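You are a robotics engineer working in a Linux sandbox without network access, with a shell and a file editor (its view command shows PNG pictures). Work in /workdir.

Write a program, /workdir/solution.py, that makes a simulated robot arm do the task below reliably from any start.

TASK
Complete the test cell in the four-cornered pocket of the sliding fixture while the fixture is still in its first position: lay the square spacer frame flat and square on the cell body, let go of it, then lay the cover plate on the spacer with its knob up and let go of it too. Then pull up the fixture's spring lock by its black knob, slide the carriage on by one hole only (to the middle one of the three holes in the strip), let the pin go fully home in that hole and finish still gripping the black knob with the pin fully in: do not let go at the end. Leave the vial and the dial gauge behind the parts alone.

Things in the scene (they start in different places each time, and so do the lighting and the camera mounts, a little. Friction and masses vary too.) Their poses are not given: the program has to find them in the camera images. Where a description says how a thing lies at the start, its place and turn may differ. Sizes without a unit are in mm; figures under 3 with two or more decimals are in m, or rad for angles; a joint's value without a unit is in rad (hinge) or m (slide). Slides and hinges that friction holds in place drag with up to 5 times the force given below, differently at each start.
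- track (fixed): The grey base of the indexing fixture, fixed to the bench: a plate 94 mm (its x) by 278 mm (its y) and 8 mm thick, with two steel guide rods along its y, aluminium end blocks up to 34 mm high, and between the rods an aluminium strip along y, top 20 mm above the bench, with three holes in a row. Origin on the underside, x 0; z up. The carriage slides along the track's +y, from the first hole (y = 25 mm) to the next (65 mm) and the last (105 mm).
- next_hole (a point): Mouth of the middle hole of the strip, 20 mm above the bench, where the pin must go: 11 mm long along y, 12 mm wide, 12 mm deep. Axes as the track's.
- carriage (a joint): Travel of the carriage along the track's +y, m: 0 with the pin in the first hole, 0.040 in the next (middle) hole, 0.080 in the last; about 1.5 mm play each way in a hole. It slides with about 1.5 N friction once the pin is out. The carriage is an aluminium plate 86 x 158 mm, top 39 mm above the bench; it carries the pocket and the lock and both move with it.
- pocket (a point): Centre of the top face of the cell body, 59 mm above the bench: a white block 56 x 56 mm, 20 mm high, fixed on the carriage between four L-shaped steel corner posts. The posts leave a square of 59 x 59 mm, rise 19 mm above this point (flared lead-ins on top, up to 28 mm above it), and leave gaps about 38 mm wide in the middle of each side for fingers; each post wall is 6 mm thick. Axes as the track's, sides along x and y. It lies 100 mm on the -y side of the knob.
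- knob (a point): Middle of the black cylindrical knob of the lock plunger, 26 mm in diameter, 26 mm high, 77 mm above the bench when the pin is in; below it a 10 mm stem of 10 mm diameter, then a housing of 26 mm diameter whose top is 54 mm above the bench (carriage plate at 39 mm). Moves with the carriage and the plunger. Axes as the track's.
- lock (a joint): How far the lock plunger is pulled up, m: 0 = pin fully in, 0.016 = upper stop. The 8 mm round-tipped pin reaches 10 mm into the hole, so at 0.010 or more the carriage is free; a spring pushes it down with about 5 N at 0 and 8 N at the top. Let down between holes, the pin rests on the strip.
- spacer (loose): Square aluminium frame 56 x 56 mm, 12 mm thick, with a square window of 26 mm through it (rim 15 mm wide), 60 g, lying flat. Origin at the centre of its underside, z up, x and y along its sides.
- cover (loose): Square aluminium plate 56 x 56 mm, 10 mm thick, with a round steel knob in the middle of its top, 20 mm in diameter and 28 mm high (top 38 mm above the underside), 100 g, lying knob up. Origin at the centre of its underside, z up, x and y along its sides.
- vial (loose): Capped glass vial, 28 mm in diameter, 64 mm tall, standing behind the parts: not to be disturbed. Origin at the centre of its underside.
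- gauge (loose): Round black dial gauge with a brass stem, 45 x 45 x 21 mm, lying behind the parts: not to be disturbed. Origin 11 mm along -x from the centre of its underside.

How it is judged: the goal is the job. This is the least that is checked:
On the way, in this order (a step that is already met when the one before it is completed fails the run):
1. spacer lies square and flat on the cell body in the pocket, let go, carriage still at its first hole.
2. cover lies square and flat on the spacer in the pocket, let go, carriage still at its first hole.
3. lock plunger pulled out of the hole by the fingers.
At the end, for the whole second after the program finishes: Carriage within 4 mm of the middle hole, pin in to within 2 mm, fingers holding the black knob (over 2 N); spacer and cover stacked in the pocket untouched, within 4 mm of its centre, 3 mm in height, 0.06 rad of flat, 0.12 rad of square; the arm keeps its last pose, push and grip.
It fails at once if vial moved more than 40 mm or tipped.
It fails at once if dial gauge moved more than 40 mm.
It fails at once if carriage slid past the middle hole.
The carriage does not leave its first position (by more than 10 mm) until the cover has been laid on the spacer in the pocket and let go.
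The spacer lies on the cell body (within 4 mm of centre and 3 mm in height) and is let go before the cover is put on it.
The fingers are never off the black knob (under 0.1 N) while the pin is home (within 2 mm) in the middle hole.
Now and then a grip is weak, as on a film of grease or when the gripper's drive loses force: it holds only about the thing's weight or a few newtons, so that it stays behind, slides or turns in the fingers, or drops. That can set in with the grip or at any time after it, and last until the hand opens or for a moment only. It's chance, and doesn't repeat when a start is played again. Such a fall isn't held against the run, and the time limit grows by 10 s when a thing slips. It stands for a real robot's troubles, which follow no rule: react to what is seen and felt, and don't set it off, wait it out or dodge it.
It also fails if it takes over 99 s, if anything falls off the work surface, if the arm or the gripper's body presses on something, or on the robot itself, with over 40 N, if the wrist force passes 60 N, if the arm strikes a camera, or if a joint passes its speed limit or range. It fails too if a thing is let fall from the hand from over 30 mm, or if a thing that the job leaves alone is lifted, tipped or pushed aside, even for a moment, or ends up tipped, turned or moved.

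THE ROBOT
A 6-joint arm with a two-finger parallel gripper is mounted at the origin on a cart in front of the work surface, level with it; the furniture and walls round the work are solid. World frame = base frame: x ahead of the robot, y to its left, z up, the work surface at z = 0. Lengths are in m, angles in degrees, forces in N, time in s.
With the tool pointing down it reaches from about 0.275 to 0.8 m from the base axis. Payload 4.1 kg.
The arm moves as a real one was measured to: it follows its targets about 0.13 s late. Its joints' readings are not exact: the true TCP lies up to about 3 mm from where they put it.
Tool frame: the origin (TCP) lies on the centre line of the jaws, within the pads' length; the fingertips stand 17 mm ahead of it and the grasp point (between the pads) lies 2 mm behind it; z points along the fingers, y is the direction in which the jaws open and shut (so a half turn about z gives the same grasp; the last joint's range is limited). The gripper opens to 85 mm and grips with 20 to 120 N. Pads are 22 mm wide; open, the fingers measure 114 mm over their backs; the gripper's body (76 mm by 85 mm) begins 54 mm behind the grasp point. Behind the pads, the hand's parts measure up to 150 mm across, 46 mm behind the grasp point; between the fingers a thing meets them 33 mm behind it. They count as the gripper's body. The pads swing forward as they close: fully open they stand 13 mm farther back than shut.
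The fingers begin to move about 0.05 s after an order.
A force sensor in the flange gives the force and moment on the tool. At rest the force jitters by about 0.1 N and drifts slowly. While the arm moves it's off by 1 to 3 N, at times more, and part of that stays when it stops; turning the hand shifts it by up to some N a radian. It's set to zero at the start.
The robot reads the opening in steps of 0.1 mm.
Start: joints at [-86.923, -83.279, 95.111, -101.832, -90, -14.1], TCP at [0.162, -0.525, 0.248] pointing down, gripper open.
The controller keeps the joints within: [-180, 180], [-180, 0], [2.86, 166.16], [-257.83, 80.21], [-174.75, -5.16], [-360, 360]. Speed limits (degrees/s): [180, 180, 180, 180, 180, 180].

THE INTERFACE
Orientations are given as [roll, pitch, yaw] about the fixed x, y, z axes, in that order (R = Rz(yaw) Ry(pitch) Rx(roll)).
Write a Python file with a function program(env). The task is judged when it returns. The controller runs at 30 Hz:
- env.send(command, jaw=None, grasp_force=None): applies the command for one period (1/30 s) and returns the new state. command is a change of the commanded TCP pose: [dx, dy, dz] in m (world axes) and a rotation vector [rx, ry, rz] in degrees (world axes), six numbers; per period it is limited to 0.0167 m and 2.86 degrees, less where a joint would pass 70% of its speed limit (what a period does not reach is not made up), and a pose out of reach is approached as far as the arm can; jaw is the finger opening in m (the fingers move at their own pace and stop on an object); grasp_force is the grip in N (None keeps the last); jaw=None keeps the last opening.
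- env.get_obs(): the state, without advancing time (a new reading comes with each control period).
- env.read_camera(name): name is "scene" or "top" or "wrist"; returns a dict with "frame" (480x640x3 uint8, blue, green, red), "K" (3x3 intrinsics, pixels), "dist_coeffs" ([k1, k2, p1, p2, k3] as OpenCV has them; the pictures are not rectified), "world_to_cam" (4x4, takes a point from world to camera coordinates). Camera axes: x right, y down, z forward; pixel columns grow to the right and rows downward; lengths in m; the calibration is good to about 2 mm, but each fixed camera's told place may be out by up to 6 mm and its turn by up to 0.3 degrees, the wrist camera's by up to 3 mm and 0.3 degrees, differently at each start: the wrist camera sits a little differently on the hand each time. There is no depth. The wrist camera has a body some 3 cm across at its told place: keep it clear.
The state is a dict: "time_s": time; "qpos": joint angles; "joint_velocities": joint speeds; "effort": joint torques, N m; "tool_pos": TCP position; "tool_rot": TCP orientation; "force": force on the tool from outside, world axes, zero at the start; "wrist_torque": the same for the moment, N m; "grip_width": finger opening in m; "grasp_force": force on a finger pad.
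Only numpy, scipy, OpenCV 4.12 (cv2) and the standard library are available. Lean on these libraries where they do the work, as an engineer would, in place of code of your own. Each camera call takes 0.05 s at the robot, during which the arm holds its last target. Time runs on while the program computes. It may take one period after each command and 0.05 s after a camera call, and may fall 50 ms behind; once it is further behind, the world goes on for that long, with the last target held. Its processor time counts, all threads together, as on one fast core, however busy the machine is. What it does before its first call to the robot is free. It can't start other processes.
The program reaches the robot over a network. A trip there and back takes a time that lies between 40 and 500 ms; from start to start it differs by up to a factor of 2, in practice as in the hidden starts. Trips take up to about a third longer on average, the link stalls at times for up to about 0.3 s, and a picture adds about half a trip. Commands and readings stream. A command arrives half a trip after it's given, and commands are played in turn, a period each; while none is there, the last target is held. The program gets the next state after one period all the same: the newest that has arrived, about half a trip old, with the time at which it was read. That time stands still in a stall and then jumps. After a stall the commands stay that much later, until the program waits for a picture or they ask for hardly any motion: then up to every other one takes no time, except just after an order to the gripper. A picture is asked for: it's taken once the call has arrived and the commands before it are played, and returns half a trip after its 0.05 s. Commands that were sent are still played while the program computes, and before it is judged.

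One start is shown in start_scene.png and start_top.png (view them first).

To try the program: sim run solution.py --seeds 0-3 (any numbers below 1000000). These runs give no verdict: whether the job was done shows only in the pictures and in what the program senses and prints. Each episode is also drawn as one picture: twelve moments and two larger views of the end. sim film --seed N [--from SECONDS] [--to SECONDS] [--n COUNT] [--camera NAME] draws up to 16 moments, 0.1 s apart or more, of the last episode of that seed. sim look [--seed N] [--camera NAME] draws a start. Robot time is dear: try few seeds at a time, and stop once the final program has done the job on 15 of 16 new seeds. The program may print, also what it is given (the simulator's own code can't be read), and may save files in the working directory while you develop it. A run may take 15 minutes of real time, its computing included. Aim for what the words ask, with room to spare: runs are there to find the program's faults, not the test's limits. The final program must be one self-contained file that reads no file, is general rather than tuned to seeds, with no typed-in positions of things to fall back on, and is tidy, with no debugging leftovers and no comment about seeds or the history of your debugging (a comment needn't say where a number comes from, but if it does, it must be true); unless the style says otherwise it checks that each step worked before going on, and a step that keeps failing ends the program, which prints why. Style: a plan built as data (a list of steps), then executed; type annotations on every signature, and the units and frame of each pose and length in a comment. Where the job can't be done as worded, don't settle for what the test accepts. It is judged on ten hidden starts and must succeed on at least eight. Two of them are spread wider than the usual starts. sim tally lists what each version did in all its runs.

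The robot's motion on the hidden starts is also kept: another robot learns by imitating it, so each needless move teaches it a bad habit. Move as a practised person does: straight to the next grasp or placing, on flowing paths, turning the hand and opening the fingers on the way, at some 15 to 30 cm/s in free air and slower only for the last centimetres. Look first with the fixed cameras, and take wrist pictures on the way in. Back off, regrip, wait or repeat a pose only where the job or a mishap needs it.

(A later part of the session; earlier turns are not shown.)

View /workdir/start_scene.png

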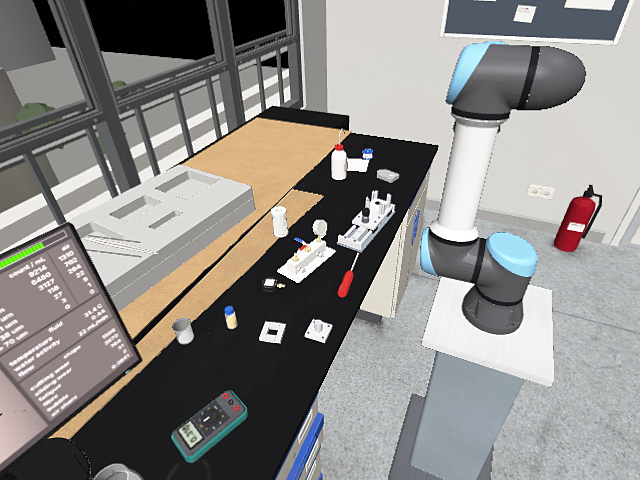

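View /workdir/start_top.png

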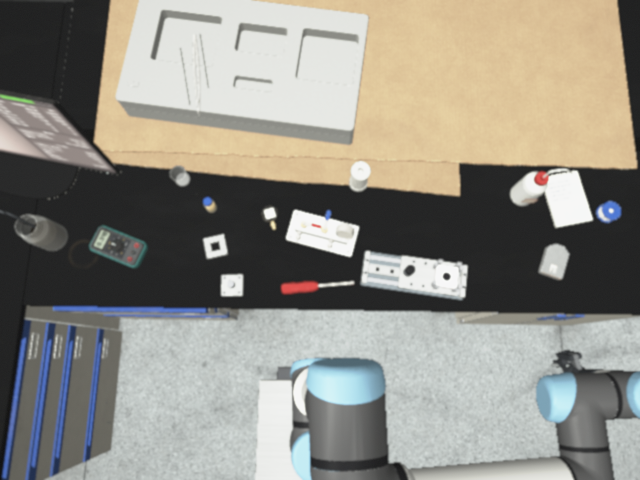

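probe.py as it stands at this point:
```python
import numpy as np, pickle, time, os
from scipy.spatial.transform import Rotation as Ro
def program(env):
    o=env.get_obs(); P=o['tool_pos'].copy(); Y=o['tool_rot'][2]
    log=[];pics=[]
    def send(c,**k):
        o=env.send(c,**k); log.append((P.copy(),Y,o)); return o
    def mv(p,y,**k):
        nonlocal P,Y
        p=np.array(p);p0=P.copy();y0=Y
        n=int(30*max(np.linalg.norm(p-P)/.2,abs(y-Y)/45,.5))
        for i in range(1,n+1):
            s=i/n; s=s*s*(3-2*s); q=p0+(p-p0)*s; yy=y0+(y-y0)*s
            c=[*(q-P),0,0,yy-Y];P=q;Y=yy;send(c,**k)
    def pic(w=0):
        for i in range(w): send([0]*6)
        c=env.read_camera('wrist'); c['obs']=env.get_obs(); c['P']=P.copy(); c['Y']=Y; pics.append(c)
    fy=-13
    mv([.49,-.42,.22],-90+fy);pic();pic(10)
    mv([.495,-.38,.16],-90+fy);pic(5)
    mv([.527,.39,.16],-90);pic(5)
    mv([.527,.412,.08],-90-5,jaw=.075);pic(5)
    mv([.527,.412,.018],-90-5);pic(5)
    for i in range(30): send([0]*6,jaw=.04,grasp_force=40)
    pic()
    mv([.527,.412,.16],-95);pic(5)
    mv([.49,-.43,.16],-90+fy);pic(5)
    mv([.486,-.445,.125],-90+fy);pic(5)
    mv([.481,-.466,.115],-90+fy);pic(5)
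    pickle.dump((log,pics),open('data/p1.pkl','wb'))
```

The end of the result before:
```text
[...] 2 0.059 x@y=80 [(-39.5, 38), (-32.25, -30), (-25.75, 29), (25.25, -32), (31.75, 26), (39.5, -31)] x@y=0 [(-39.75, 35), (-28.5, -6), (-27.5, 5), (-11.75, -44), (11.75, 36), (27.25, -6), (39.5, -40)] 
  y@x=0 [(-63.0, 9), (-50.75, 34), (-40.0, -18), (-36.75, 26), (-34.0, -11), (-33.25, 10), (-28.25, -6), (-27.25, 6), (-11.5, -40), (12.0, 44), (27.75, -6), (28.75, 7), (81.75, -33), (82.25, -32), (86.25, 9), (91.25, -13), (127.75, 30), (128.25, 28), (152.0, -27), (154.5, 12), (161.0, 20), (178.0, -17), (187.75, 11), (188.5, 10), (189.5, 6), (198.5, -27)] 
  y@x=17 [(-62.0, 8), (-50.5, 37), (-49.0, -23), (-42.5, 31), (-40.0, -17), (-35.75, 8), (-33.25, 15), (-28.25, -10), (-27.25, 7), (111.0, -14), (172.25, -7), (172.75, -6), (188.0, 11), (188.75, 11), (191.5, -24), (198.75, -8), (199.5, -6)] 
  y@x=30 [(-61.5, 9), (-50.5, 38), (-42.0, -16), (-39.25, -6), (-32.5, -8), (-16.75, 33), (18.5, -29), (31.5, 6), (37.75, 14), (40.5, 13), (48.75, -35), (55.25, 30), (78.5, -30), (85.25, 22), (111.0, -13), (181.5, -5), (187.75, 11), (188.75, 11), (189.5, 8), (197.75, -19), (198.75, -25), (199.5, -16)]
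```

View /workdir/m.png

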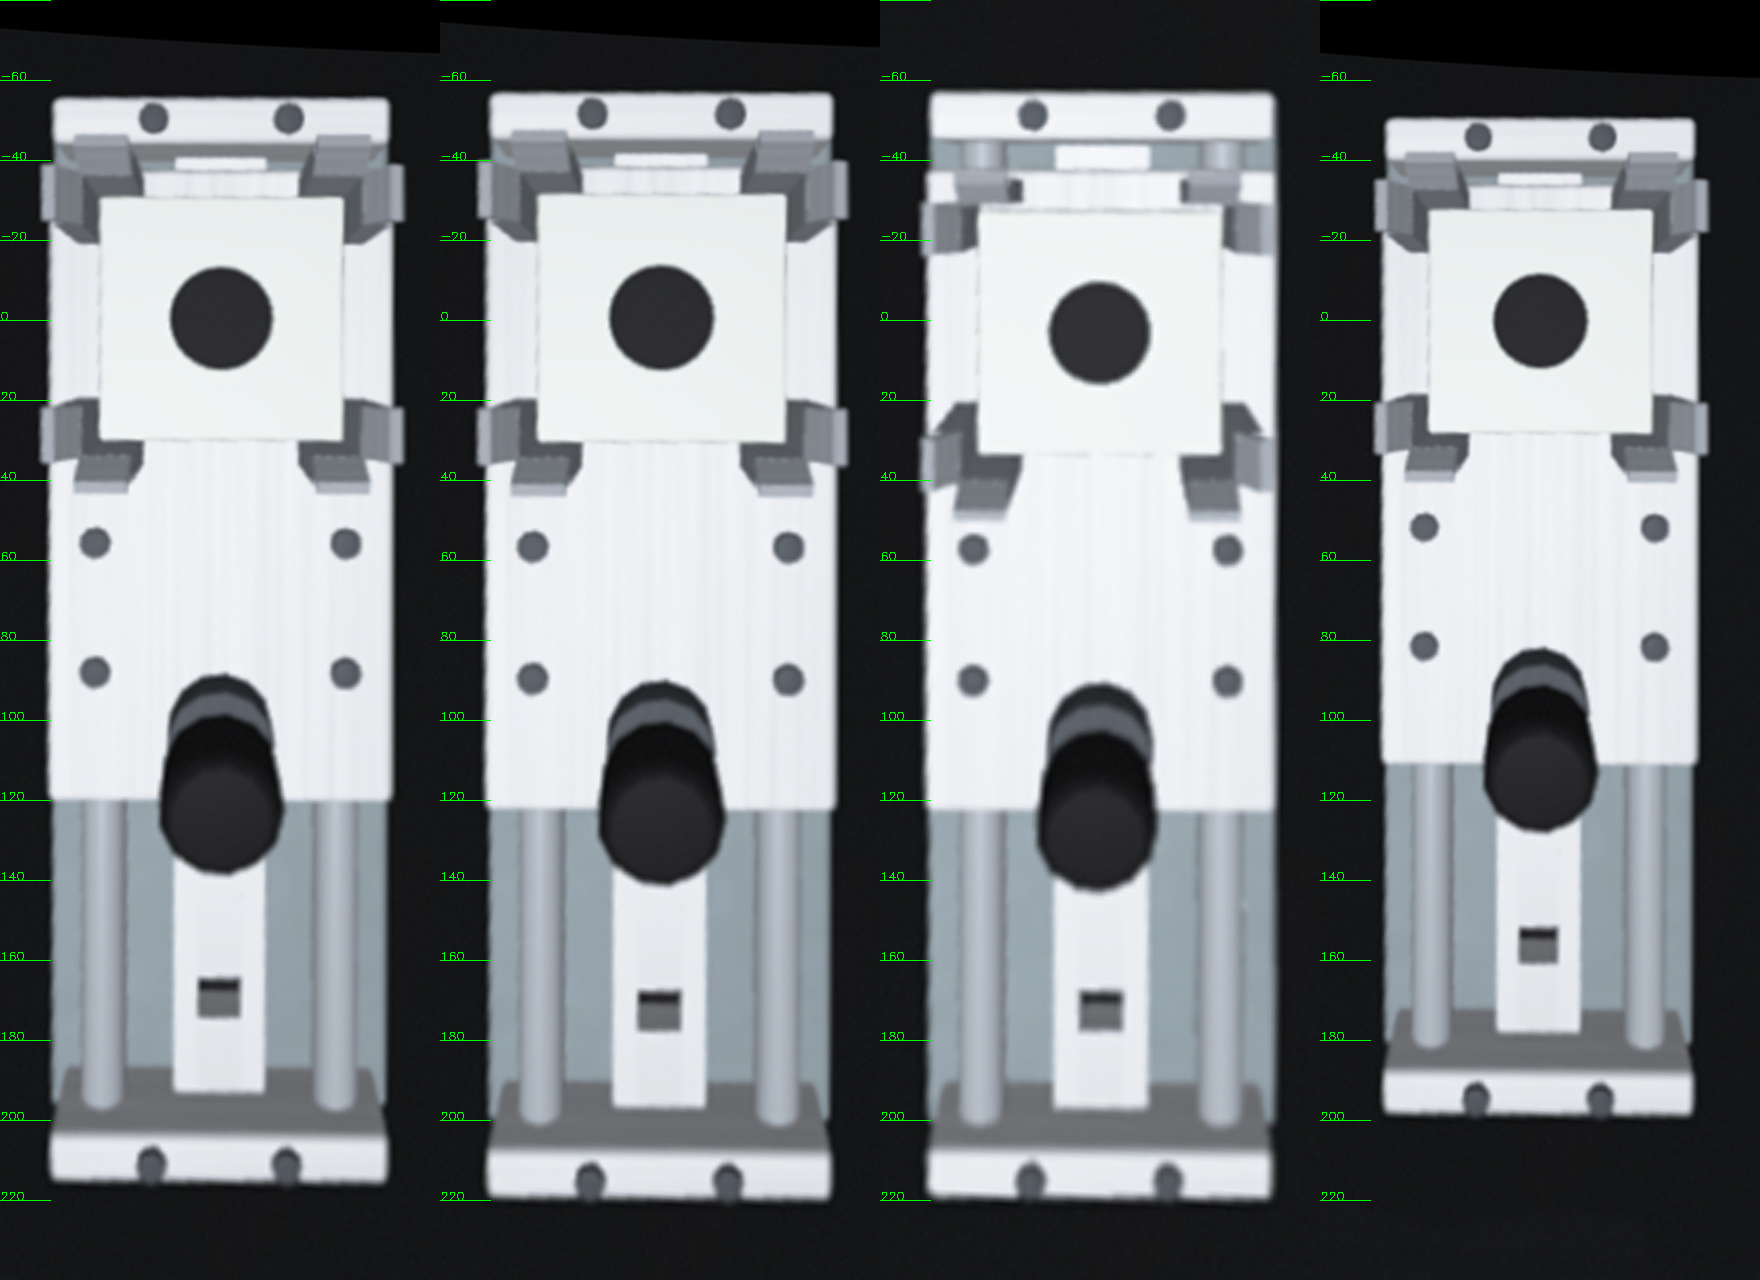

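```bash
cd /workdir; cat > v.py <<'E'
import pickle,glob,cv2,numpy as np
d=pickle.load(open(glob.glob('data/s_*')[0],'rb'))
c=d['scene'];im=cv2.resize(c['frame'],None,fx=5,fy=5,interpolation=cv2.INTER_CUBIC)
def proj(c,P):
    W=c['world_to_cam'];return cv2.projectPoints(np.array(P,float).reshape(-1,3),cv2.Rodrigues(W[:3,:3])[0],W[:3,3],c['K'],c['dist_coeffs'])[0].reshape(-1,2)
t=d['top']
def bp(u,v,z):
    T=np.linalg.inv(t['world_to_cam']); r=T[:3,:3]@np.linalg.inv(t['K'])@[u,v,1]; return T[:3,3]+r*(z-T[2,3])/r[2]
for u,v in ((348,236),(331,220),(546,182),(362,176)):
  for z in np.arange(0,.2,.02):
    q=(proj(c,bp(u,v,z))[0]*5+2).astype(int);cv2.circle(im,q,2,(0,0,255),-1);cv2.putText(im,'%d'%round(z*1000),q+[8,0],0,.4,(0,255,0))
  print(bp(u,v,.1))
cv2.imwrite('m.png',im[600:1700,1000:2200])
E
python3 v.py
```

View /workdir/m.png

```text
[ 0.54060693 -0.06055269  0.1       ]
[ 0.58339278 -0.01713484  0.1       ]
[ 0.68490681 -0.58448003  0.1       ]
[ 0.70344237 -0.09987274  0.1       ]
```

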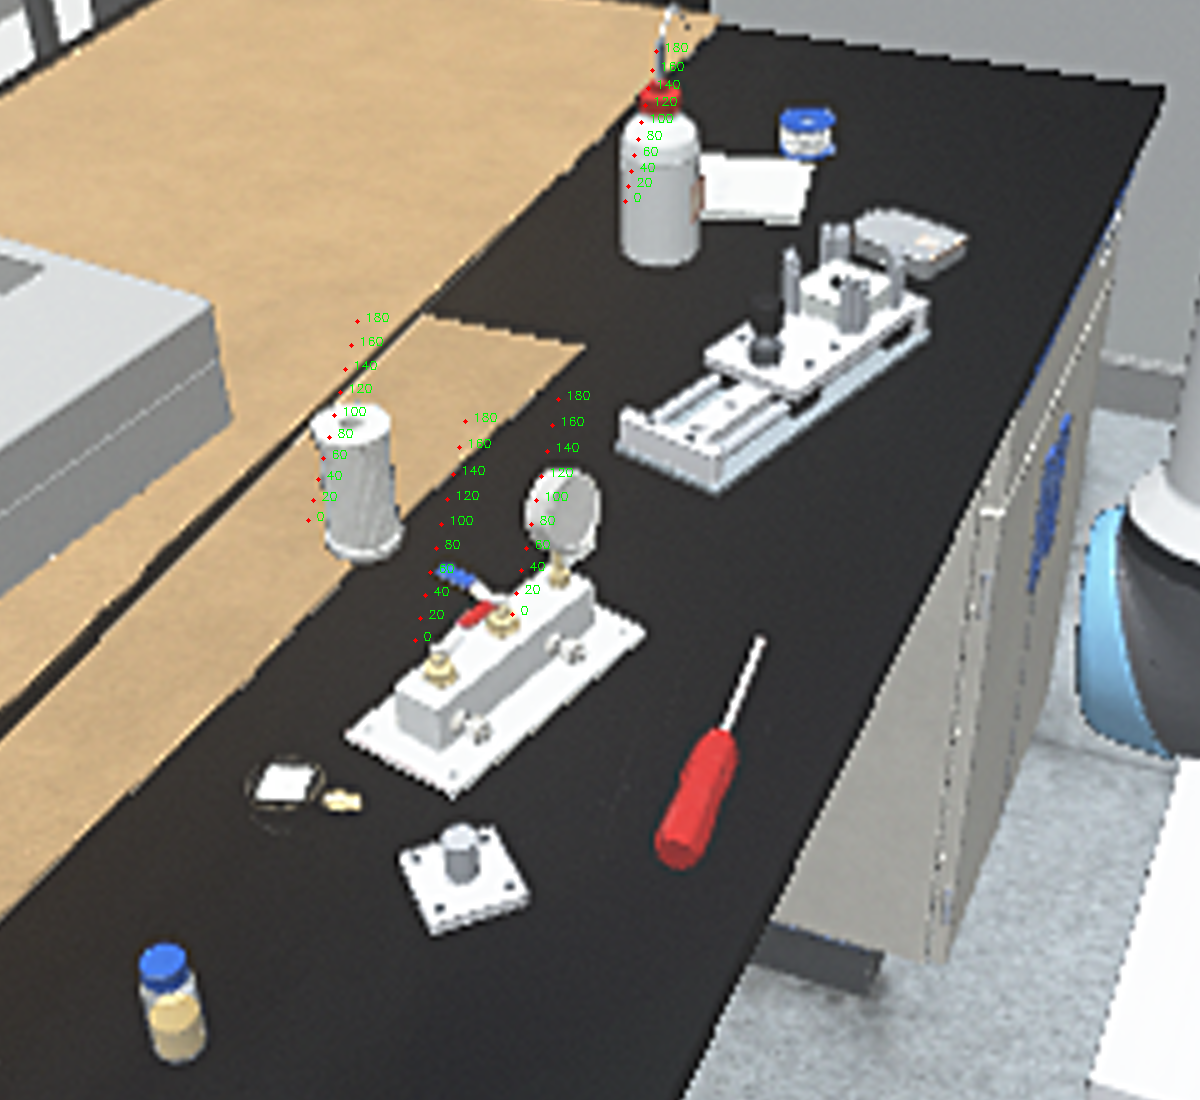

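```bash
cd /workdir; cat > solution.py <<'E'
"""Stack the spacer and the cover in the fixture's pocket, then index the carriage by one hole.

Lengths are in m, angles in rad, forces in N and times in s unless a comment says otherwise.
A pose is a 4x4 matrix. The frames are:
  world     the robot's base, z up from the bench.
  tool      at the TCP, z along the fingers, y across the jaws, +x towards the wrist camera.
  part      centre of a part's underside, z up; a held part has +x towards the wrist camera.
  carriage  at bench level under the centre of the pocket, z up, +y the way it slides.

The top camera finds things roughly. The wrist camera then fits their outlines. It sees a held
part and the pocket from the same side, so the error of its mount cancels between the two.
"""
from __future__ import annotations

from dataclasses import dataclass
from itertools import product
from typing import Any, Callable, Sequence

import cv2
import numpy as np
from scipy.ndimage import convolve1d, map_coordinates
from scipy.optimize import least_squares
from scipy.spatial.transform import Rotation

Array = np.ndarray
State = dict[str, Any]
Guard = Callable[[State], bool]

PERIOD = 1 / 30                  # s
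FAST, NEAR, SLOW, CREEP = 0.28, 0.12, 0.045, 0.005   # TCP speeds, m/s
TURN_RATE = 1.2                  # rad/s
CLEAR_Z = 0.150                  # m, world: fingertips and loads cross the bench above this
TIP = 0.017                      # m, tool z of the fingertips
BUMP = 22.0                      # N at the wrist that stop any move
TOUCH = 3.5                      # N at the wrist that mean a thing has been set down
PART_GRIP, KNOB_GRIP = 30.0, 25.0    # N
TRIES = 4                        # failures of one step that end the program

HALF = 0.028                     # m, half the side of the parts and of the cell body
CELL_Z = 0.059                   # m, carriage frame: top of the cell body
POST_Z = 0.087                   # m, carriage frame: top of the lead-ins
KNOB_Y = 0.100                   # m, carriage frame: axis of the lock
KNOB_TCP_Z = 0.080               # m, carriage frame: TCP holding the knob with the pin home
KNOB_WIDTH = 0.026               # m
PULL = 0.014                     # m of lock travel: free from 0.010, upper stop at 0.016
PIN_FREE = 0.0108                # m of lock travel
PITCH = 0.040                    # m of carriage travel from one hole to the next


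class Mishap(Exception):
    """A step did not work; the message says why."""


# ---------------------------------------------------------------------------- geometry

def pose(x: float = 0.0, y: float = 0.0, z: float = 0.0,
         rx: float = 0.0, ry: float = 0.0, rz: float = 0.0) -> Array:
    """Pose from a shift (m) and a rotation vector (rad), both in the parent frame."""
    return poses(np.array([[x, y, z, rx, ry, rz]]))[0]


def poses(rows: Array) -> Array:
    """One pose for each row of (shift in m, rotation vector in rad)."""
    out = np.tile(np.eye(4), (len(rows), 1, 1))
    out[:, :3, :3] = Rotation.from_rotvec(rows[:, 3:]).as_matrix()
    out[:, :3, 3] = rows[:, :3]
    return out


def grid(x: Sequence[float] = (0,), y: Sequence[float] = (0,), z: Sequence[float] = (0,),
         rx: Sequence[float] = (0,), ry: Sequence[float] = (0,),
         rz: Sequence[float] = (0,)) -> Array:
    """All combinations of the given shifts (m) and turns (rad), as rows for poses()."""
    return np.array(list(product(x, y, z, rx, ry, rz)), float)


def span(reach: float, step: float) -> Array:
    """Values from -reach to reach, zero among them."""
    count = round(reach / step)
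    return np.arange(-count, count + 1) * step


def at_height(frame: Array, z: float) -> Array:
    """The world pose moved straight up or down to height z (m)."""
    return pose(z=z - frame[2, 3]) @ frame


def turn_between(start: Array, end: Array) -> Array:
    """Rotation vector (rad, world axes) that takes one world pose's axes to another's."""
    return Rotation.from_matrix(end[:3, :3] @ start[:3, :3].T).as_rotvec()


def tilt(frame: Array) -> float:
    """Angle (rad) between a pose's z axis and the vertical."""
    return float(np.arccos(min(1.0, abs(frame[2, 2]))))


inv = np.linalg.inv
DOWN = pose(rx=np.pi)            # tool pointing down, in a z-up frame with the same x axis
FACING = pose(rz=-np.pi / 2)     # carriage frame: hand and parts are turned so, jaws along x


# ---------------------------------------------------------------------------- models
# An outline is an (n, 2, 3) array in its owner's frame (m): pairs of points that straddle an
# edge of a level face, the first on the bright side and the second on the dark side.

STRADDLE = 0.0012                # m from an edge to either point of its pair


def line(start: Sequence[float], end: Sequence[float], z: float, count: int) -> Array:
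    """Outline of a straight edge at height z, bright on the left going from start to end."""
    along = np.subtract(end, start) / np.linalg.norm(np.subtract(end, start))
    right = np.array([along[1], -along[0], 0.0]) * STRADDLE
    middle = np.linspace([*start, z], [*end, z], count)
    return np.stack([middle - right, middle + right], axis=1)


def square(half: float, z: float, count: int) -> Array:
    """Outline of a bright square at height z, leaving out its very corners."""
    side = line((half, 0.002 - half), (half, half - 0.002), z, count)
    return np.concatenate([side @ pose(rz=k * np.pi / 2)[:3, :3].T for k in range(4)])


def spot(x: float, y: float, z: float, radius: float, count: int) -> Array:
    """Outline of a dark disc."""
    angle = np.arange(count) * 2 * np.pi / count
    out = np.column_stack([np.cos(angle), np.sin(angle), np.zeros(count)])
    return np.stack([out * (radius + STRADDLE), out * (radius - STRADDLE)], axis=1) + [x, y, z]


def sides(half: float, y0: float, y1: float, z: float, count: int) -> Array:
    """Outline of the two edges x = +-half of a bright plate, from y0 up to y1."""
    return np.concatenate([line((half, y0), (half, y1), z, count),
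                           line((-half, y1), (-half, y0), z, count)])


# Carriage frame, at the first hole: the empty pocket and the track's end block beside it.
END_SCREWS = np.concatenate([spot(x, -0.051, 0.035, 0.0038, 10) for x in (-0.017, 0.017)])
POCKET_OUTLINE = np.concatenate([
    spot(0, 0, CELL_Z, 0.012, 40), square(HALF, CELL_Z, 14), sides(0.043, -0.055, -0.047, 0.034, 5),
    line((-0.040, -0.057), (0.040, -0.057), 0.034, 20)])
# Carriage frame: the plate's edges and screws round the lock, and the knob's lower rim (pin home).
PLATE_OUTLINE = np.concatenate(
    [sides(0.043, 0.048, 0.095, 0.039, 12)]
    + [spot(x, y, 0.0395, 0.0038, 12) for x in (-0.0312, 0.0312) for y in (0.0556, 0.0879)])
KNOB_RIM = spot(0, KNOB_Y, 0.064, 0.012, 48)[30:43]

# A sketch is a thing seen from above, painted in order from patches in its own frame:
# (centre y, half width in x, half length in y, brightness from 0 to 1), lengths in m.
Sketch = tuple[tuple[float, float, float, float], ...]
FIXTURE_SKETCH: Sketch = ((0.082, 0.046, 0.139, 0.85), (0.041, 0.043, 0.079, 1.0),
                          (0.0, 0.010, 0.010, 0.0), (KNOB_Y, 0.013, 0.013, 0.0))


@dataclass(frozen=True, eq=False)
class Part:
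    name: str
    thickness: float             # m, of the plate
    seat_z: float                # m, carriage frame: its underside once it is in the pocket
    grip_width: float            # m between the pads when it is held
    opening: float               # m between the pads on the way down to it
    tcp_z: float                 # m, part frame: height of the TCP when it is held
    outline: Array               # part frame
    sketch: Sketch               # part frame


SPACER = Part("spacer", 0.012, CELL_Z, 0.056, 0.072, 0.0165,
              np.concatenate([square(HALF, 0.012, 20), square(0.013, 0.012, 8)[:, ::-1]]),
              ((0, HALF, HALF, 1.0), (0, 0.012, 0.012, 0.0)))
COVER = Part("cover", 0.010, CELL_Z + SPACER.thickness, 0.020, 0.044, 0.034,
             square(HALF, 0.010, 24), ((0, HALF, HALF, 1.0),))


# ---------------------------------------------------------------------------- vision

class Picture:
    """An undistorted camera picture and the pose it was taken from."""

    def __init__(self, reading: State) -> None:
        self.colour = cv2.undistort(reading["frame"], reading["K"], reading["dist_coeffs"])
        self.grey = cv2.cvtColor(self.colour, cv2.COLOR_BGR2GRAY).astype(np.float32)
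        self.camera = inv(reading["world_to_cam"])                      # world pose
        self.projection = reading["K"] @ reading["world_to_cam"][:3]    # world (m) to pixels

    def project(self, frames: Array, outline: Array) -> Array:
        """Pixels of an outline whose owner stands at the given world pose or poses."""
        matrix = self.projection @ frames
        image = outline.reshape(-1, 3) @ np.swapaxes(matrix[..., :3], -1, -2) + matrix[..., None, :, 3]
        return (image[..., :2] / image[..., 2:]).reshape(*frames.shape[:-2], -1, 2, 2)

    def sample(self, pixels: Array, order: int = 1) -> Array:
        return map_coordinates(self.grey, [pixels[..., 1], pixels[..., 0]], order=order, mode="nearest")

    def plan_view(self, centre: Array, reach: Sequence[float], cell: float) -> Array:
        """The level plane through centre's origin, +-reach (m) along its x (columns) and y (rows)."""
        plane = np.array([[cell, 0, -reach[0]], [0, cell, -reach[1]], [0, 0, 0], [0, 0, 1]])
        size = [2 * round(r / cell) + 1 for r in reach]
        return cv2.warpPerspective(self.colour, self.projection @ centre @ plane, size,
                                   flags=cv2.INTER_LINEAR | cv2.WARP_INVERSE_MAP)

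    def match(self, sketch: Sketch, centre: Array, reach: Sequence[float], cell: float,
              turns: Array) -> tuple[Array, float]:
        """World pose, in the plane of plan_view(), where a sketch fits best, and its correlation."""
        view = self.plan_view(centre, reach, cell).min(axis=2).astype(np.float32)
        _, half_x, half_y, _ = sketch[0]
        axis = span(np.hypot(half_x, half_y) + 0.003, cell)
        u, v = np.meshgrid(axis, axis)
        best, found = -1.0, centre
        for turn in turns:
            x = u * np.cos(turn) + v * np.sin(turn)
            y = v * np.cos(turn) - u * np.sin(turn) + sketch[0][0]
            template = np.zeros(u.shape)
            for y0, half_x, half_y, shade in sketch:
                inside = np.minimum(half_x - abs(x), half_y - abs(y - y0))
                template += np.clip(inside / cell + 0.5, 0, 1) * (shade - template)
            scores = cv2.matchTemplate(view, template.astype(np.float32), cv2.TM_CCOEFF_NORMED)
            _, score, _, corner = cv2.minMaxLoc(scores)
            if score > best:
                shift = np.array(corner) * cell + axis[-1] - reach
                best, found = score, centre @ pose(*shift, rz=turn) @ pose(y=-sketch[0][0])
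        return found, best

    def search(self, outline: Array, guess: Array, offsets: Array) -> Array:
        """Of the world poses guess @ offsets, the one that shows the outline most clearly."""
        frames = guess @ poses(offsets)
        shade = self.sample(self.project(frames, outline), order=0)
        return frames[np.argmax(np.tanh((shade[..., 0] - shade[..., 1]) / 40).sum(axis=1))]

    def edges(self, outline: Array, frame: Array, reach: float) -> tuple[Array, Array, Array]:
        """The edges within reach (pixels) of an outline: their pixels, normals and a found mask."""
        pairs = self.project(frame, outline)
        middle = pairs.mean(axis=1)
        along = np.cross([0, 0, 1], outline[:, 1] - outline[:, 0])
        ends = self.project(frame, outline.mean(axis=1)[:, None] + np.stack([-along, along], axis=1))
        normal = (ends[:, 1] - ends[:, 0]) @ np.array([[0, -1], [1, 0]])
        normal *= np.sign((normal * (pairs[:, 1] - pairs[:, 0])).sum(axis=1, keepdims=True))
        normal /= np.linalg.norm(normal, axis=1, keepdims=True)
        steps = span(reach + 1, 0.5)
        profile = self.sample(middle[:, None] + steps[:, None] * normal[:, None])
        fall = profile[:, :-2] - profile[:, 2:]
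        peak = 1 + np.argmax(fall[:, 1:-1], axis=1)
        before, top, after = (fall[np.arange(len(peak)), peak + k] for k in (-1, 0, 1))
        found = (top > 6) & (top >= before) & (top >= after)
        distance = steps[peak + 1] + 0.25 * (after - before) / np.maximum(2 * top - before - after, 1e-3)
        return middle + (distance * found)[:, None] * normal, normal, found

    def fit(self, outline: Array, guess: Array, free: Sequence[int]) -> tuple[Array, float]:
        """Refine a world pose in the free axes of pose(); also gives the share of the outline seen."""
        def placed(values: Array) -> Array:
            offset = np.zeros(6)
            offset[list(free)] = values
            return guess @ pose(*offset)

        def misses(values: Array) -> Array:
            middle = self.project(placed(values), outline).mean(axis=1)
            return ((middle - pixels) * normal).sum(axis=1) * found

        values = np.zeros(len(free))
        scale = np.array([0.001] * 3 + [0.02] * 3)[list(free)]
        for reach in (4.0, 2.5, 1.5):
            pixels, normal, found = self.edges(outline, placed(values), reach)
            values = least_squares(misses, values, x_scale=scale, loss="cauchy", f_scale=reach / 4,
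                                   max_nfev=8, xtol=1e-4, ftol=1e-3).x
        return placed(values), float(np.mean(found & (abs(misses(values)) < 1.0)))


LEVEL = (0, 1, 2, 5)             # the free axes of a thing that lies level
BENCH = pose(x=0.55)             # world: centre of the searched area, which spans the arm's reach
BENCH_REACH = (0.30, 0.78)       # m along world x and y


def find_fixture(picture: Picture) -> Array:
    """Rough world pose of the carriage, from a view of the whole bench."""
    deck = pose(z=0.045)
    rough, _ = picture.match(FIXTURE_SKETCH, BENCH @ deck, (0.36, 0.81), 0.009, span(np.pi, np.pi / 18))
    middle = rough @ pose(y=FIXTURE_SKETCH[0][0])
    found, score = picture.match(FIXTURE_SKETCH, middle, (0.18, 0.18), 0.003, span(0.14, 0.02))
    if score < 0.6:
        raise Mishap("the fixture is not to be seen")
    return at_height(found, 0.0)


def find_part(picture: Picture, part: Part, centre: Array, reach: Sequence[float]) -> Array | None:
    """Rough world pose of a part that lies within reach (m) of centre and at its height."""
    top = pose(z=part.thickness)
    found, score = picture.match(part.sketch, centre @ top, reach, 0.003, np.arange(9) * np.pi / 18)
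    return found @ inv(top) if score > 0.8 else None


def crowding(picture: Picture, frame: Array) -> float:
    """How far (m) other things reach into the room of the jaws round a part at this world pose."""
    cell, room = 0.002, (0.030, 0.090)
    view = picture.plan_view(frame @ pose(z=0.02), room, cell).max(axis=2)
    x, y = np.meshgrid(span(room[0], cell), span(room[1], cell))
    taken = (view > np.percentile(view, 20) + 45) & (abs(y) > HALF + 0.012)
    return float(np.max(np.minimum(room[1] - abs(y), 2 * (room[0] - abs(x))) * taken))


# ---------------------------------------------------------------------------- motion

class Arm:
    """Streams smooth paths to the robot and keeps track of the commanded pose."""

    def __init__(self, env: Any) -> None:
        self.env = env
        self.state: State = env.get_obs()
        self.target = self.measured()                        # world pose of the tool
        self.mount = inv(self.target) @ inv(env.read_camera("wrist")["world_to_cam"])  # tool frame

    def measured(self) -> Array:
        """World pose of the tool as last reported."""
        turn = Rotation.from_euler("xyz", self.state["tool_rot"], degrees=True)
        return pose(*self.state["tool_pos"], *turn.as_rotvec())

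    def look(self, camera: str = "wrist") -> Picture:
        picture = Picture(self.env.read_camera(camera))
        self.state = self.env.get_obs()
        return picture

    def tool_in(self, picture: Picture) -> Array:
        """World pose of the tool when a wrist picture was taken."""
        return picture.camera @ inv(self.mount)

    def send(self, target: Array, jaw: float | None = None, force: float | None = None) -> None:
        shift = target[:3, 3] - self.target[:3, 3]
        turn = np.degrees(turn_between(self.target, target))
        self.state = self.env.send([*shift, *turn], jaw=jaw, grasp_force=force)
        self.target = target

    def move(self, legs: Sequence[tuple[Array, float]], jaw: float | None = None,
             until: Guard | None = None, blend: float = 0.4) -> bool:
        """Flow through (world pose, speed in m/s) legs, rounding corners over blend seconds.

        Returns True if `until` cut the move short; raises Mishap if the hand bumps into something.
        """
        start = self.target
        knots, times = [np.r_[start[:3, 3], 0, 0, 0]], [0.0]
        for frame, speed in legs:
            knots.append(np.r_[frame[:3, 3], turn_between(start, frame)])
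            change = knots[-1] - knots[-2]
            times.append(times[-1] + max(np.linalg.norm(change[:3]) / speed,
                                         np.linalg.norm(change[3:]) / TURN_RATE, 1e-6))
        half = round(blend / 2 / PERIOD)
        clock = np.arange(1 - half, np.ceil(times[-1] / PERIOD) + half + 1) * PERIOD
        path = np.column_stack([np.interp(clock, times, axis) for axis in np.transpose(knots)])
        window = np.hanning(2 * half + 3)[1:-1]
        path = poses(convolve1d(path, window / window.sum(), axis=0, mode="nearest"))
        path[:, :3, :3] = path[:, :3, :3] @ start[:3, :3]

        resting = self.state["force"]
        for index, frame in enumerate(path):
            self.send(frame, jaw if index == 0 else None)
            load = np.linalg.norm(self.state["force"] - resting)
            if load > BUMP and np.linalg.norm(self.state["force"]) > BUMP:
                self.give_way()
                raise Mishap(f"the hand met {load:.0f} N of resistance")
            if until and until(self.state):
                return True
        return False

    def give_way(self) -> None:
        """Take the target back to where the arm was last seen, which ends any pressing."""
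        seen = self.measured()[:3, 3]
        while (gap := np.linalg.norm(seen - self.target[:3, 3])) > 1e-6:
            self.send(pose(*(seen - self.target[:3, 3]) * min(1.0, 0.01 / gap)) @ self.target)

    def wait(self, seconds: float, until: Guard | None = None) -> bool:
        """Hold still for that long at most; True if `until` came true."""
        for _ in range(round(seconds / PERIOD)):
            self.send(self.target)
            if until and until(self.state):
                return True
        return False

    def close(self, width: float, force: float) -> bool:
        """Close the fingers; True if they hold something about that wide (m)."""
        self.wait(2 * PERIOD)
        self.send(self.target, jaw=0.0, force=force)
        self.wait(1.2, lambda s: s["grasp_force"] > 0.6 * force or s["grip_width"] < width - 0.006)
        return abs(self.state["grip_width"] - width) < 0.005

    def open(self, width: float) -> None:
        """Open the fingers to width (m) and give them time to come clear."""
        self.send(self.target, jaw=width)
        self.wait(0.2)

    def press_down(self, depth: float, resting: float, abort: Guard) -> bool:
        """Creep down by depth (m) at most; True on feeling support above the resting force (N)."""
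        def supported(state: State) -> bool:
            return state["force"][2] - resting > TOUCH

        def stop(state: State) -> bool:
            return supported(state) or abort(state)

        if not self.move([(pose(z=-depth) @ self.target, CREEP)], until=stop, blend=0.1):
            self.wait(0.5, stop)
        return supported(self.state)


# ---------------------------------------------------------------------------- the job

class Job:
    """What is known about the scene, and the actions that the plan is made of."""

    def __init__(self, env: Any) -> None:
        self.arm = Arm(env)
        self.home = self.arm.target                 # world pose that leaves the top view clear
        self.overview: Picture | None = None
        self.carriage = np.eye(4)                   # world pose, as last seen
        self.first_hole = np.eye(4)                 # world pose of the carriage at travel 0
        self.lying: dict[Part, Array | None] = {}   # world poses of the loose parts, if known
        self.held = np.eye(4)                       # tool frame: pose of the part in the hand
        self.jaw_centre = 0.0                       # m, tool y where the camera sees the jaws meet
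        self.lock = 0.0                             # m of lock travel, as last seen

    # ---- parts

    def survey(self) -> None:
        """Find the fixture and both parts with the top camera."""
        self.overview = self.arm.look("top")
        self.carriage = find_fixture(self.overview)
        for part in (SPACER, COVER):
            self.lying[part] = find_part(self.overview, part, BENCH, BENCH_REACH)
            if self.lying[part] is None:
                raise Mishap(f"the {part.name} is not to be seen")

    def best_side(self, part: Part, frame: Array) -> Array:
        """The part's world pose, turned by quarters for room to grip and little turning of the hand."""
        def cost(turned: Array) -> float:
            turn = np.linalg.norm(turn_between(self.carriage @ FACING, turned))
            return turn + 60 * crowding(self.overview, turned) + 10 * (turn > 2.0)

        return min((frame @ pose(rz=k * np.pi / 2) for k in range(4)), key=cost)

    def hand_on(self, frame: Array, z: float) -> Array:
        """World pose of the tool with its jaws centred z (m) above a z-up world pose."""
        return frame @ pose(z=z) @ DOWN @ pose(y=-self.jaw_centre)

    def travel(self, goal: Array, hang: float, jaw: float | None = None,
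               until: Guard | None = None) -> bool:
        """Go to a world pose over the clutter, with a load that hangs that far (m) under the TCP."""
        here = self.arm.target
        cruise = CLEAR_Z + hang
        way = goal[:3, 3] - here[:3, 3]
        distance = np.linalg.norm(way[:2])
        legs = [(goal, FAST)]
        if distance > 0.06:
            ahead = pose(*way[:2] / distance * 0.03)
            if goal[2, 3] < cruise:
                legs.insert(0, (at_height(inv(ahead) @ goal, cruise), FAST))
            middle = here[:2, 3] + way[:2] / 2
            if np.linalg.norm(middle) < 0.36:       # swing round the robot's base
                halfway = pose(*middle * 0.40 / np.linalg.norm(middle), max(cruise, here[2, 3] + way[2] / 2),
                               *turn_between(here, goal) / 2)
                halfway[:3, :3] = halfway[:3, :3] @ here[:3, :3]
                legs.insert(0, (halfway, FAST))
            if here[2, 3] < cruise - 0.01:
                legs.insert(0, (at_height(here, cruise), FAST))
        return self.arm.move(legs, jaw, until, blend=0.55)

    def pick(self, part: Part) -> None:
        """Go to a part, measure it on the way down and grip it."""
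        rough = self.best_side(part, self.lying[part])
        self.travel(self.hand_on(rough, part.tcp_z + 0.075), TIP, part.opening)
        picture = self.arm.look()
        guess = picture.search(part.outline, rough,
                               grid(span(0.020, 0.002), span(0.020, 0.002), rz=span(0.08, 0.08)))
        found, seen = picture.fit(part.outline, guess, LEVEL)
        if seen < 0.5:
            raise Mishap(f"the {part.name} is not where it was expected")
        found, _ = picture.fit(part.outline, at_height(found, rough[2, 3]), (0, 1, 5))
        self.lying[part] = found
        grasp = self.hand_on(found, part.tcp_z)
        self.arm.move([(pose(z=0.035) @ grasp, 0.2), (grasp, NEAR)], blend=0.33)
        if not self.arm.close(part.grip_width, PART_GRIP):
            raise Mishap(f"the fingers did not close on the {part.name}")
        self.held = inv(grasp) @ found

    def lost(self, part: Part) -> Guard:
        return lambda state: state["grip_width"] < part.grip_width - 0.006

    def carry(self, part: Part) -> None:
        """Bring the part to just short of the pocket, where the camera sees both, and measure."""
        view = self.hand_on(self.carriage @ pose(y=0.045) @ FACING, CLEAR_Z - 0.015 + part.tcp_z)
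        if self.travel(view, part.tcp_z, until=self.lost(part)):
            raise Mishap(f"the {part.name} slipped out of the fingers")
        picture = self.arm.look()
        tool = self.arm.tool_in(picture)
        guess = picture.search(part.outline, tool @ self.held,
                               grid(span(0.006, 0.0015), span(0.0045, 0.0015), span(0.006, 0.003)))
        found, seen = picture.fit(part.outline, guess, LEVEL)
        if seen < 0.4:
            raise Mishap(f"the {part.name} is not in the hand as it was gripped")
        self.held = inv(tool) @ found
        if part is SPACER:
            self.jaw_centre = self.held[1, 3]
            self.measure_pocket(picture)

    def measure_pocket(self, picture: Picture) -> None:
        guess = picture.search(POCKET_OUTLINE, self.carriage,
                               grid(span(0.020, 0.002), span(0.020, 0.002), rz=span(0.04, 0.04)))
        found, seen = picture.fit(POCKET_OUTLINE, guess, LEVEL)
        if seen < 0.5:
            raise Mishap("the pocket is not to be seen")
        self.carriage = found
        self.first_hole, _ = picture.fit(END_SCREWS, found, (1,))

    def lay(self, part: Part) -> None:
        """Lower the part between the posts until it is felt to rest, and let go."""
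        seat = self.carriage @ pose(z=part.seat_z) @ FACING @ inv(self.held)
        posts = POST_Z - part.seat_z
        resting = self.arm.state["force"][2]
        lost = self.lost(part)
        self.arm.move([(pose(z=posts + 0.025) @ seat, 0.18), (pose(z=posts + 0.002) @ seat, NEAR),
                       (pose(z=0.001) @ seat, SLOW)], until=lost, blend=0.33)
        if not self.arm.press_down(0.005, resting, lost):
            raise Mishap(f"the {part.name} was not felt to land")
        self.arm.open(part.opening)

    # ---- lock

    def travelled(self) -> float:
        """Travel of the carriage (m) as last seen."""
        return float((inv(self.first_hole) @ self.carriage)[1, 3])

    def knob_grasp(self) -> Array:
        """World pose of the tool for a centred grip of the knob as last seen."""
        return self.hand_on(self.carriage @ pose(y=KNOB_Y) @ FACING, KNOB_TCP_Z + self.lock)

    def measure_lock(self, expected: float) -> Picture:
        """See where the carriage and the plunger are; expected is the likely travel (m)."""
        picture = self.arm.look()
        guess = picture.search(PLATE_OUTLINE, self.first_hole @ pose(y=expected),
                               grid(span(0.002, 0.001), span(0.045, 0.001)))
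        found, seen = picture.fit(PLATE_OUTLINE, guess, (0, 1, 2))
        if seen < 0.5:
            raise Mishap("the carriage is not to be seen")
        self.carriage = found
        rim = picture.search(KNOB_RIM, found, grid(z=np.arange(-0.003, 0.019, 0.001)))
        rim, _ = picture.fit(KNOB_RIM, rim, (2,))
        self.lock = rim[2, 3] - found[2, 3]
        return picture

    def grip_knob(self) -> None:
        view = pose(z=0.055) @ self.knob_grasp()
        self.arm.move([(at_height(self.arm.target, view[2, 3]), 0.2), (view, 0.2)])
        self.measure_lock(self.travelled())
        self.lock = 0.0
        grasp = self.knob_grasp()
        self.arm.move([(pose(z=0.035) @ grasp, NEAR), (grasp, NEAR)], jaw=0.048, blend=0.33)
        if not self.arm.close(KNOB_WIDTH, KNOB_GRIP):
            raise Mishap("the fingers did not close on the knob")
        self.measure_lock(self.travelled())

    def pull_lock(self) -> None:
        self.arm.move([(pose(z=PULL) @ self.arm.target, SLOW)], blend=0.25)
        self.measure_lock(self.travelled())

    def slide(self) -> None:
        shift = self.first_hole[:3, 1] * (PITCH - self.travelled())
        self.arm.move([(pose(*shift) @ self.arm.target, SLOW)], blend=0.3)
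        self.measure_lock(PITCH)

    def seat_pin(self) -> None:
        self.arm.move([(pose(z=-PULL) @ self.arm.target, 0.03)], blend=0.25)
        self.arm.wait(0.6)
        self.measure_lock(PITCH)


@dataclass(frozen=True)
class Step:
    name: str
    action: Callable[..., None]
    arguments: tuple[Part, ...] = ()


def make_plan() -> list[Step]:
    plan = [Step("survey the bench", Job.survey)]
    for part in (SPACER, COVER):
        plan += [Step(f"pick the {part.name}", Job.pick, (part,)),
                 Step(f"carry the {part.name}", Job.carry, (part,)),
                 Step(f"lay the {part.name}", Job.lay, (part,))]
    return plan + [Step("grip the knob", Job.grip_knob), Step("pull the lock", Job.pull_lock),
                   Step("slide", Job.slide), Step("seat the pin", Job.seat_pin)]


def program(env: Any) -> None:
    job = Job(env)
    for step in make_plan():
        try:
            step.action(job, *step.arguments)
        except Mishap as mishap:
            print(step.name, mishap)
            return
        print(f"{job.arm.state['time_s']:5.1f} s  {step.name}", job.held[:3,3].round(4), job.carriage[:3,3].round(4), round(job.travelled(),4), round(job.lock,4))
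E
cat > off.py <<'E'
import pickle,glob,cv2,numpy as np,time
from solution import *
np.set_printoptions(precision=4,suppress=True,linewidth=200)
d=pickle.load(open(glob.glob('data/s_*')[0],'rb'))
def yaw(T): return round(np.degrees(np.arctan2(T[1,0],T[0,0])),2)
om=Picture.match
def m(self,*a):
    r=om(self,*a); print('   score',round(r[1],3),end=''); return r
Picture.match=m
for f in ['start_top.png']+[f'pics/look_{i}.png' for i in range(1,7)]:
    c=dict(d['top']);c['frame']=cv2.imread(f);t=time.time();P=Picture(c);F=find_fixture(P);print(F[:3,3],yaw(F),time.time()-t)
    for p in (SPACER,COVER):
        t=time.time();T=find_part(P,p,BENCH,BENCH_REACH);print(T[:3,3],yaw(T),crowding(P,T),crowding(P,T@FACING),time.time()-t)
log,p=pickle.load(open('data/p1.pkl','rb'))
F=find_fixture(Picture(d['top']))
for k in (1,2,8):
    P=Picture(p[k]);t=time.time()
    g=P.search(POCKET_OUTLINE,F,grid(span(0.020, 0.002), span(0.020, 0.002), rz=span(0.04, 0.04)));t1=time.time()
    T,s=P.fit(POCKET_OUTLINE,g,LEVEL);print(T[:3,3],yaw(T),s,t1-t,time.time()-t1,(inv(T)@P.fit(END_SCREWS,T,(1,))[0])[1,3])
    U,s=P.fit(PLATE_OUTLINE,T,LEVEL);print('  ',U[:3,3],yaw(U),s, P.fit(KNOB_RIM,U,(2,))[0][2,3]-U[2,3])
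S=find_part(Picture(d['top']),SPACER,BENCH,BENCH_REACH)
for k in (3,4,5):
    P=Picture(p[k]);g=P.search(SPACER.outline,S,grid(span(0.020, 0.002), span(0.020, 0.002), rz=span(0.08, 0.08)))
    T,s=P.fit(SPACER.outline,g,LEVEL);print(T[:3,3],yaw(T),s)
E
OMP_NUM_THREADS=1 python3 off.py
```

```text
   score 0.681   score 0.724[ 0.4395 -0.3182  0.    ] -7.71 0.02657914161682129
   score 0.938[0.535 0.3   0.   ] 10.0 0.0 0.007999999999999993 0.014209747314453125
   score 0.946[0.427 0.252 0.   ] 0.0 0.0 0.027999999999999997 0.013331174850463867
   score 0.894   score 0.911[ 0.4788 -0.4619  0.    ] -15.42 0.023564815521240234
   score 0.873[0.529 0.414 0.   ] 80.0 0.0 0.016 0.012618064880371094
   score 0.912[0.499 0.162 0.   ] 50.0 0.019999999999999997 0.0 0.011697053909301758
   score 0.925   score 0.908[ 0.5734 -0.3216  0.    ] 16.56 0.023298025131225586
   score 0.909[0.412 0.396 0.   ] 10.0 0.0 0.03799999999999999 0.012809991836547852
   score 0.929[0.52  0.297 0.   ] 40.0 0.0 0.0 0.011960983276367188
   score 0.949   score 0.931[ 0.5071 -0.4225  0.    ] -11.15 0.022928237915039062
   score 0.918[0.565 0.417 0.   ] 0.0 0.0 0.0 0.011963844299316406
   score 0.954[0.529 0.186 0.   ] 70.0 0.009999999999999995 0.0 0.012192010879516602
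   score 0.861   score 0.871[ 0.5669 -0.3879  0.    ] 3.44 0.023329973220825195
   score 0.921[0.421 0.387 0.   ] 50.0 0.03 0.023999999999999994 0.012313604354858398
   score 0.941[0.529 0.246 0.   ] 80.0 0.016 0.0 0.01216888427734375
   score 0.837   score 0.843[ 0.5439 -0.3385  0.    ] -8.85 0.02360820770263672
   score 0.919[0.436 0.312 0.   ] 80.0 0.0 0.0 0.011995315551757812
   score 0.939[0.496 0.201 0.   ] 80.0 0.031999999999999994 0.011999999999999997 0.011852741241455078
   score 0.895   score 0.928[ 0.5164 -0.4267  0.    ] -4.58 0.023274660110473633
   score 0.923[0.445 0.204 0.   ] 40.0 0.0 0.0 0.012331247329711914
   score 0.954[0.388 0.378 0.   ] 50.0 0.032 0.027999999999999997 0.011993885040283203
   score 0.894   score 0.911[ 0.482  -0.4595  0.0003] -15.98 0.746031746031746 0.024192094802856445 0.006860017776489258 -0.0001799005528239639
   [ 0.4821 -0.4594 -0.0002] -16.02 1.0 0.003807353452657882
[ 0.4818 -0.4595 -0.0007] -16.01 0.8333333333333334 0.012315034866333008 0.00592803955078125 -0.0005669111136388238
   [ 0.482  -0.4596  0.0001] -15.99 1.0 0.003770038576499578
[ 0.4816 -0.4592 -0.0001] -15.94 0.873015873015873 0.01136469841003418 0.0058062076568603516 -0.0004026330555011448
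   [ 0.4778 -0.4642  0.0071] -18.57 0.16666666666666666 0.00625044670654249
   score 0.873[0.5214 0.416  0.0065] 84.38 0.7410714285714286
[0.5212 0.4171 0.0033] 84.38 0.6964285714285714
[0.5207 0.4181 0.001 ] 84.33 0.9642857142857143
```

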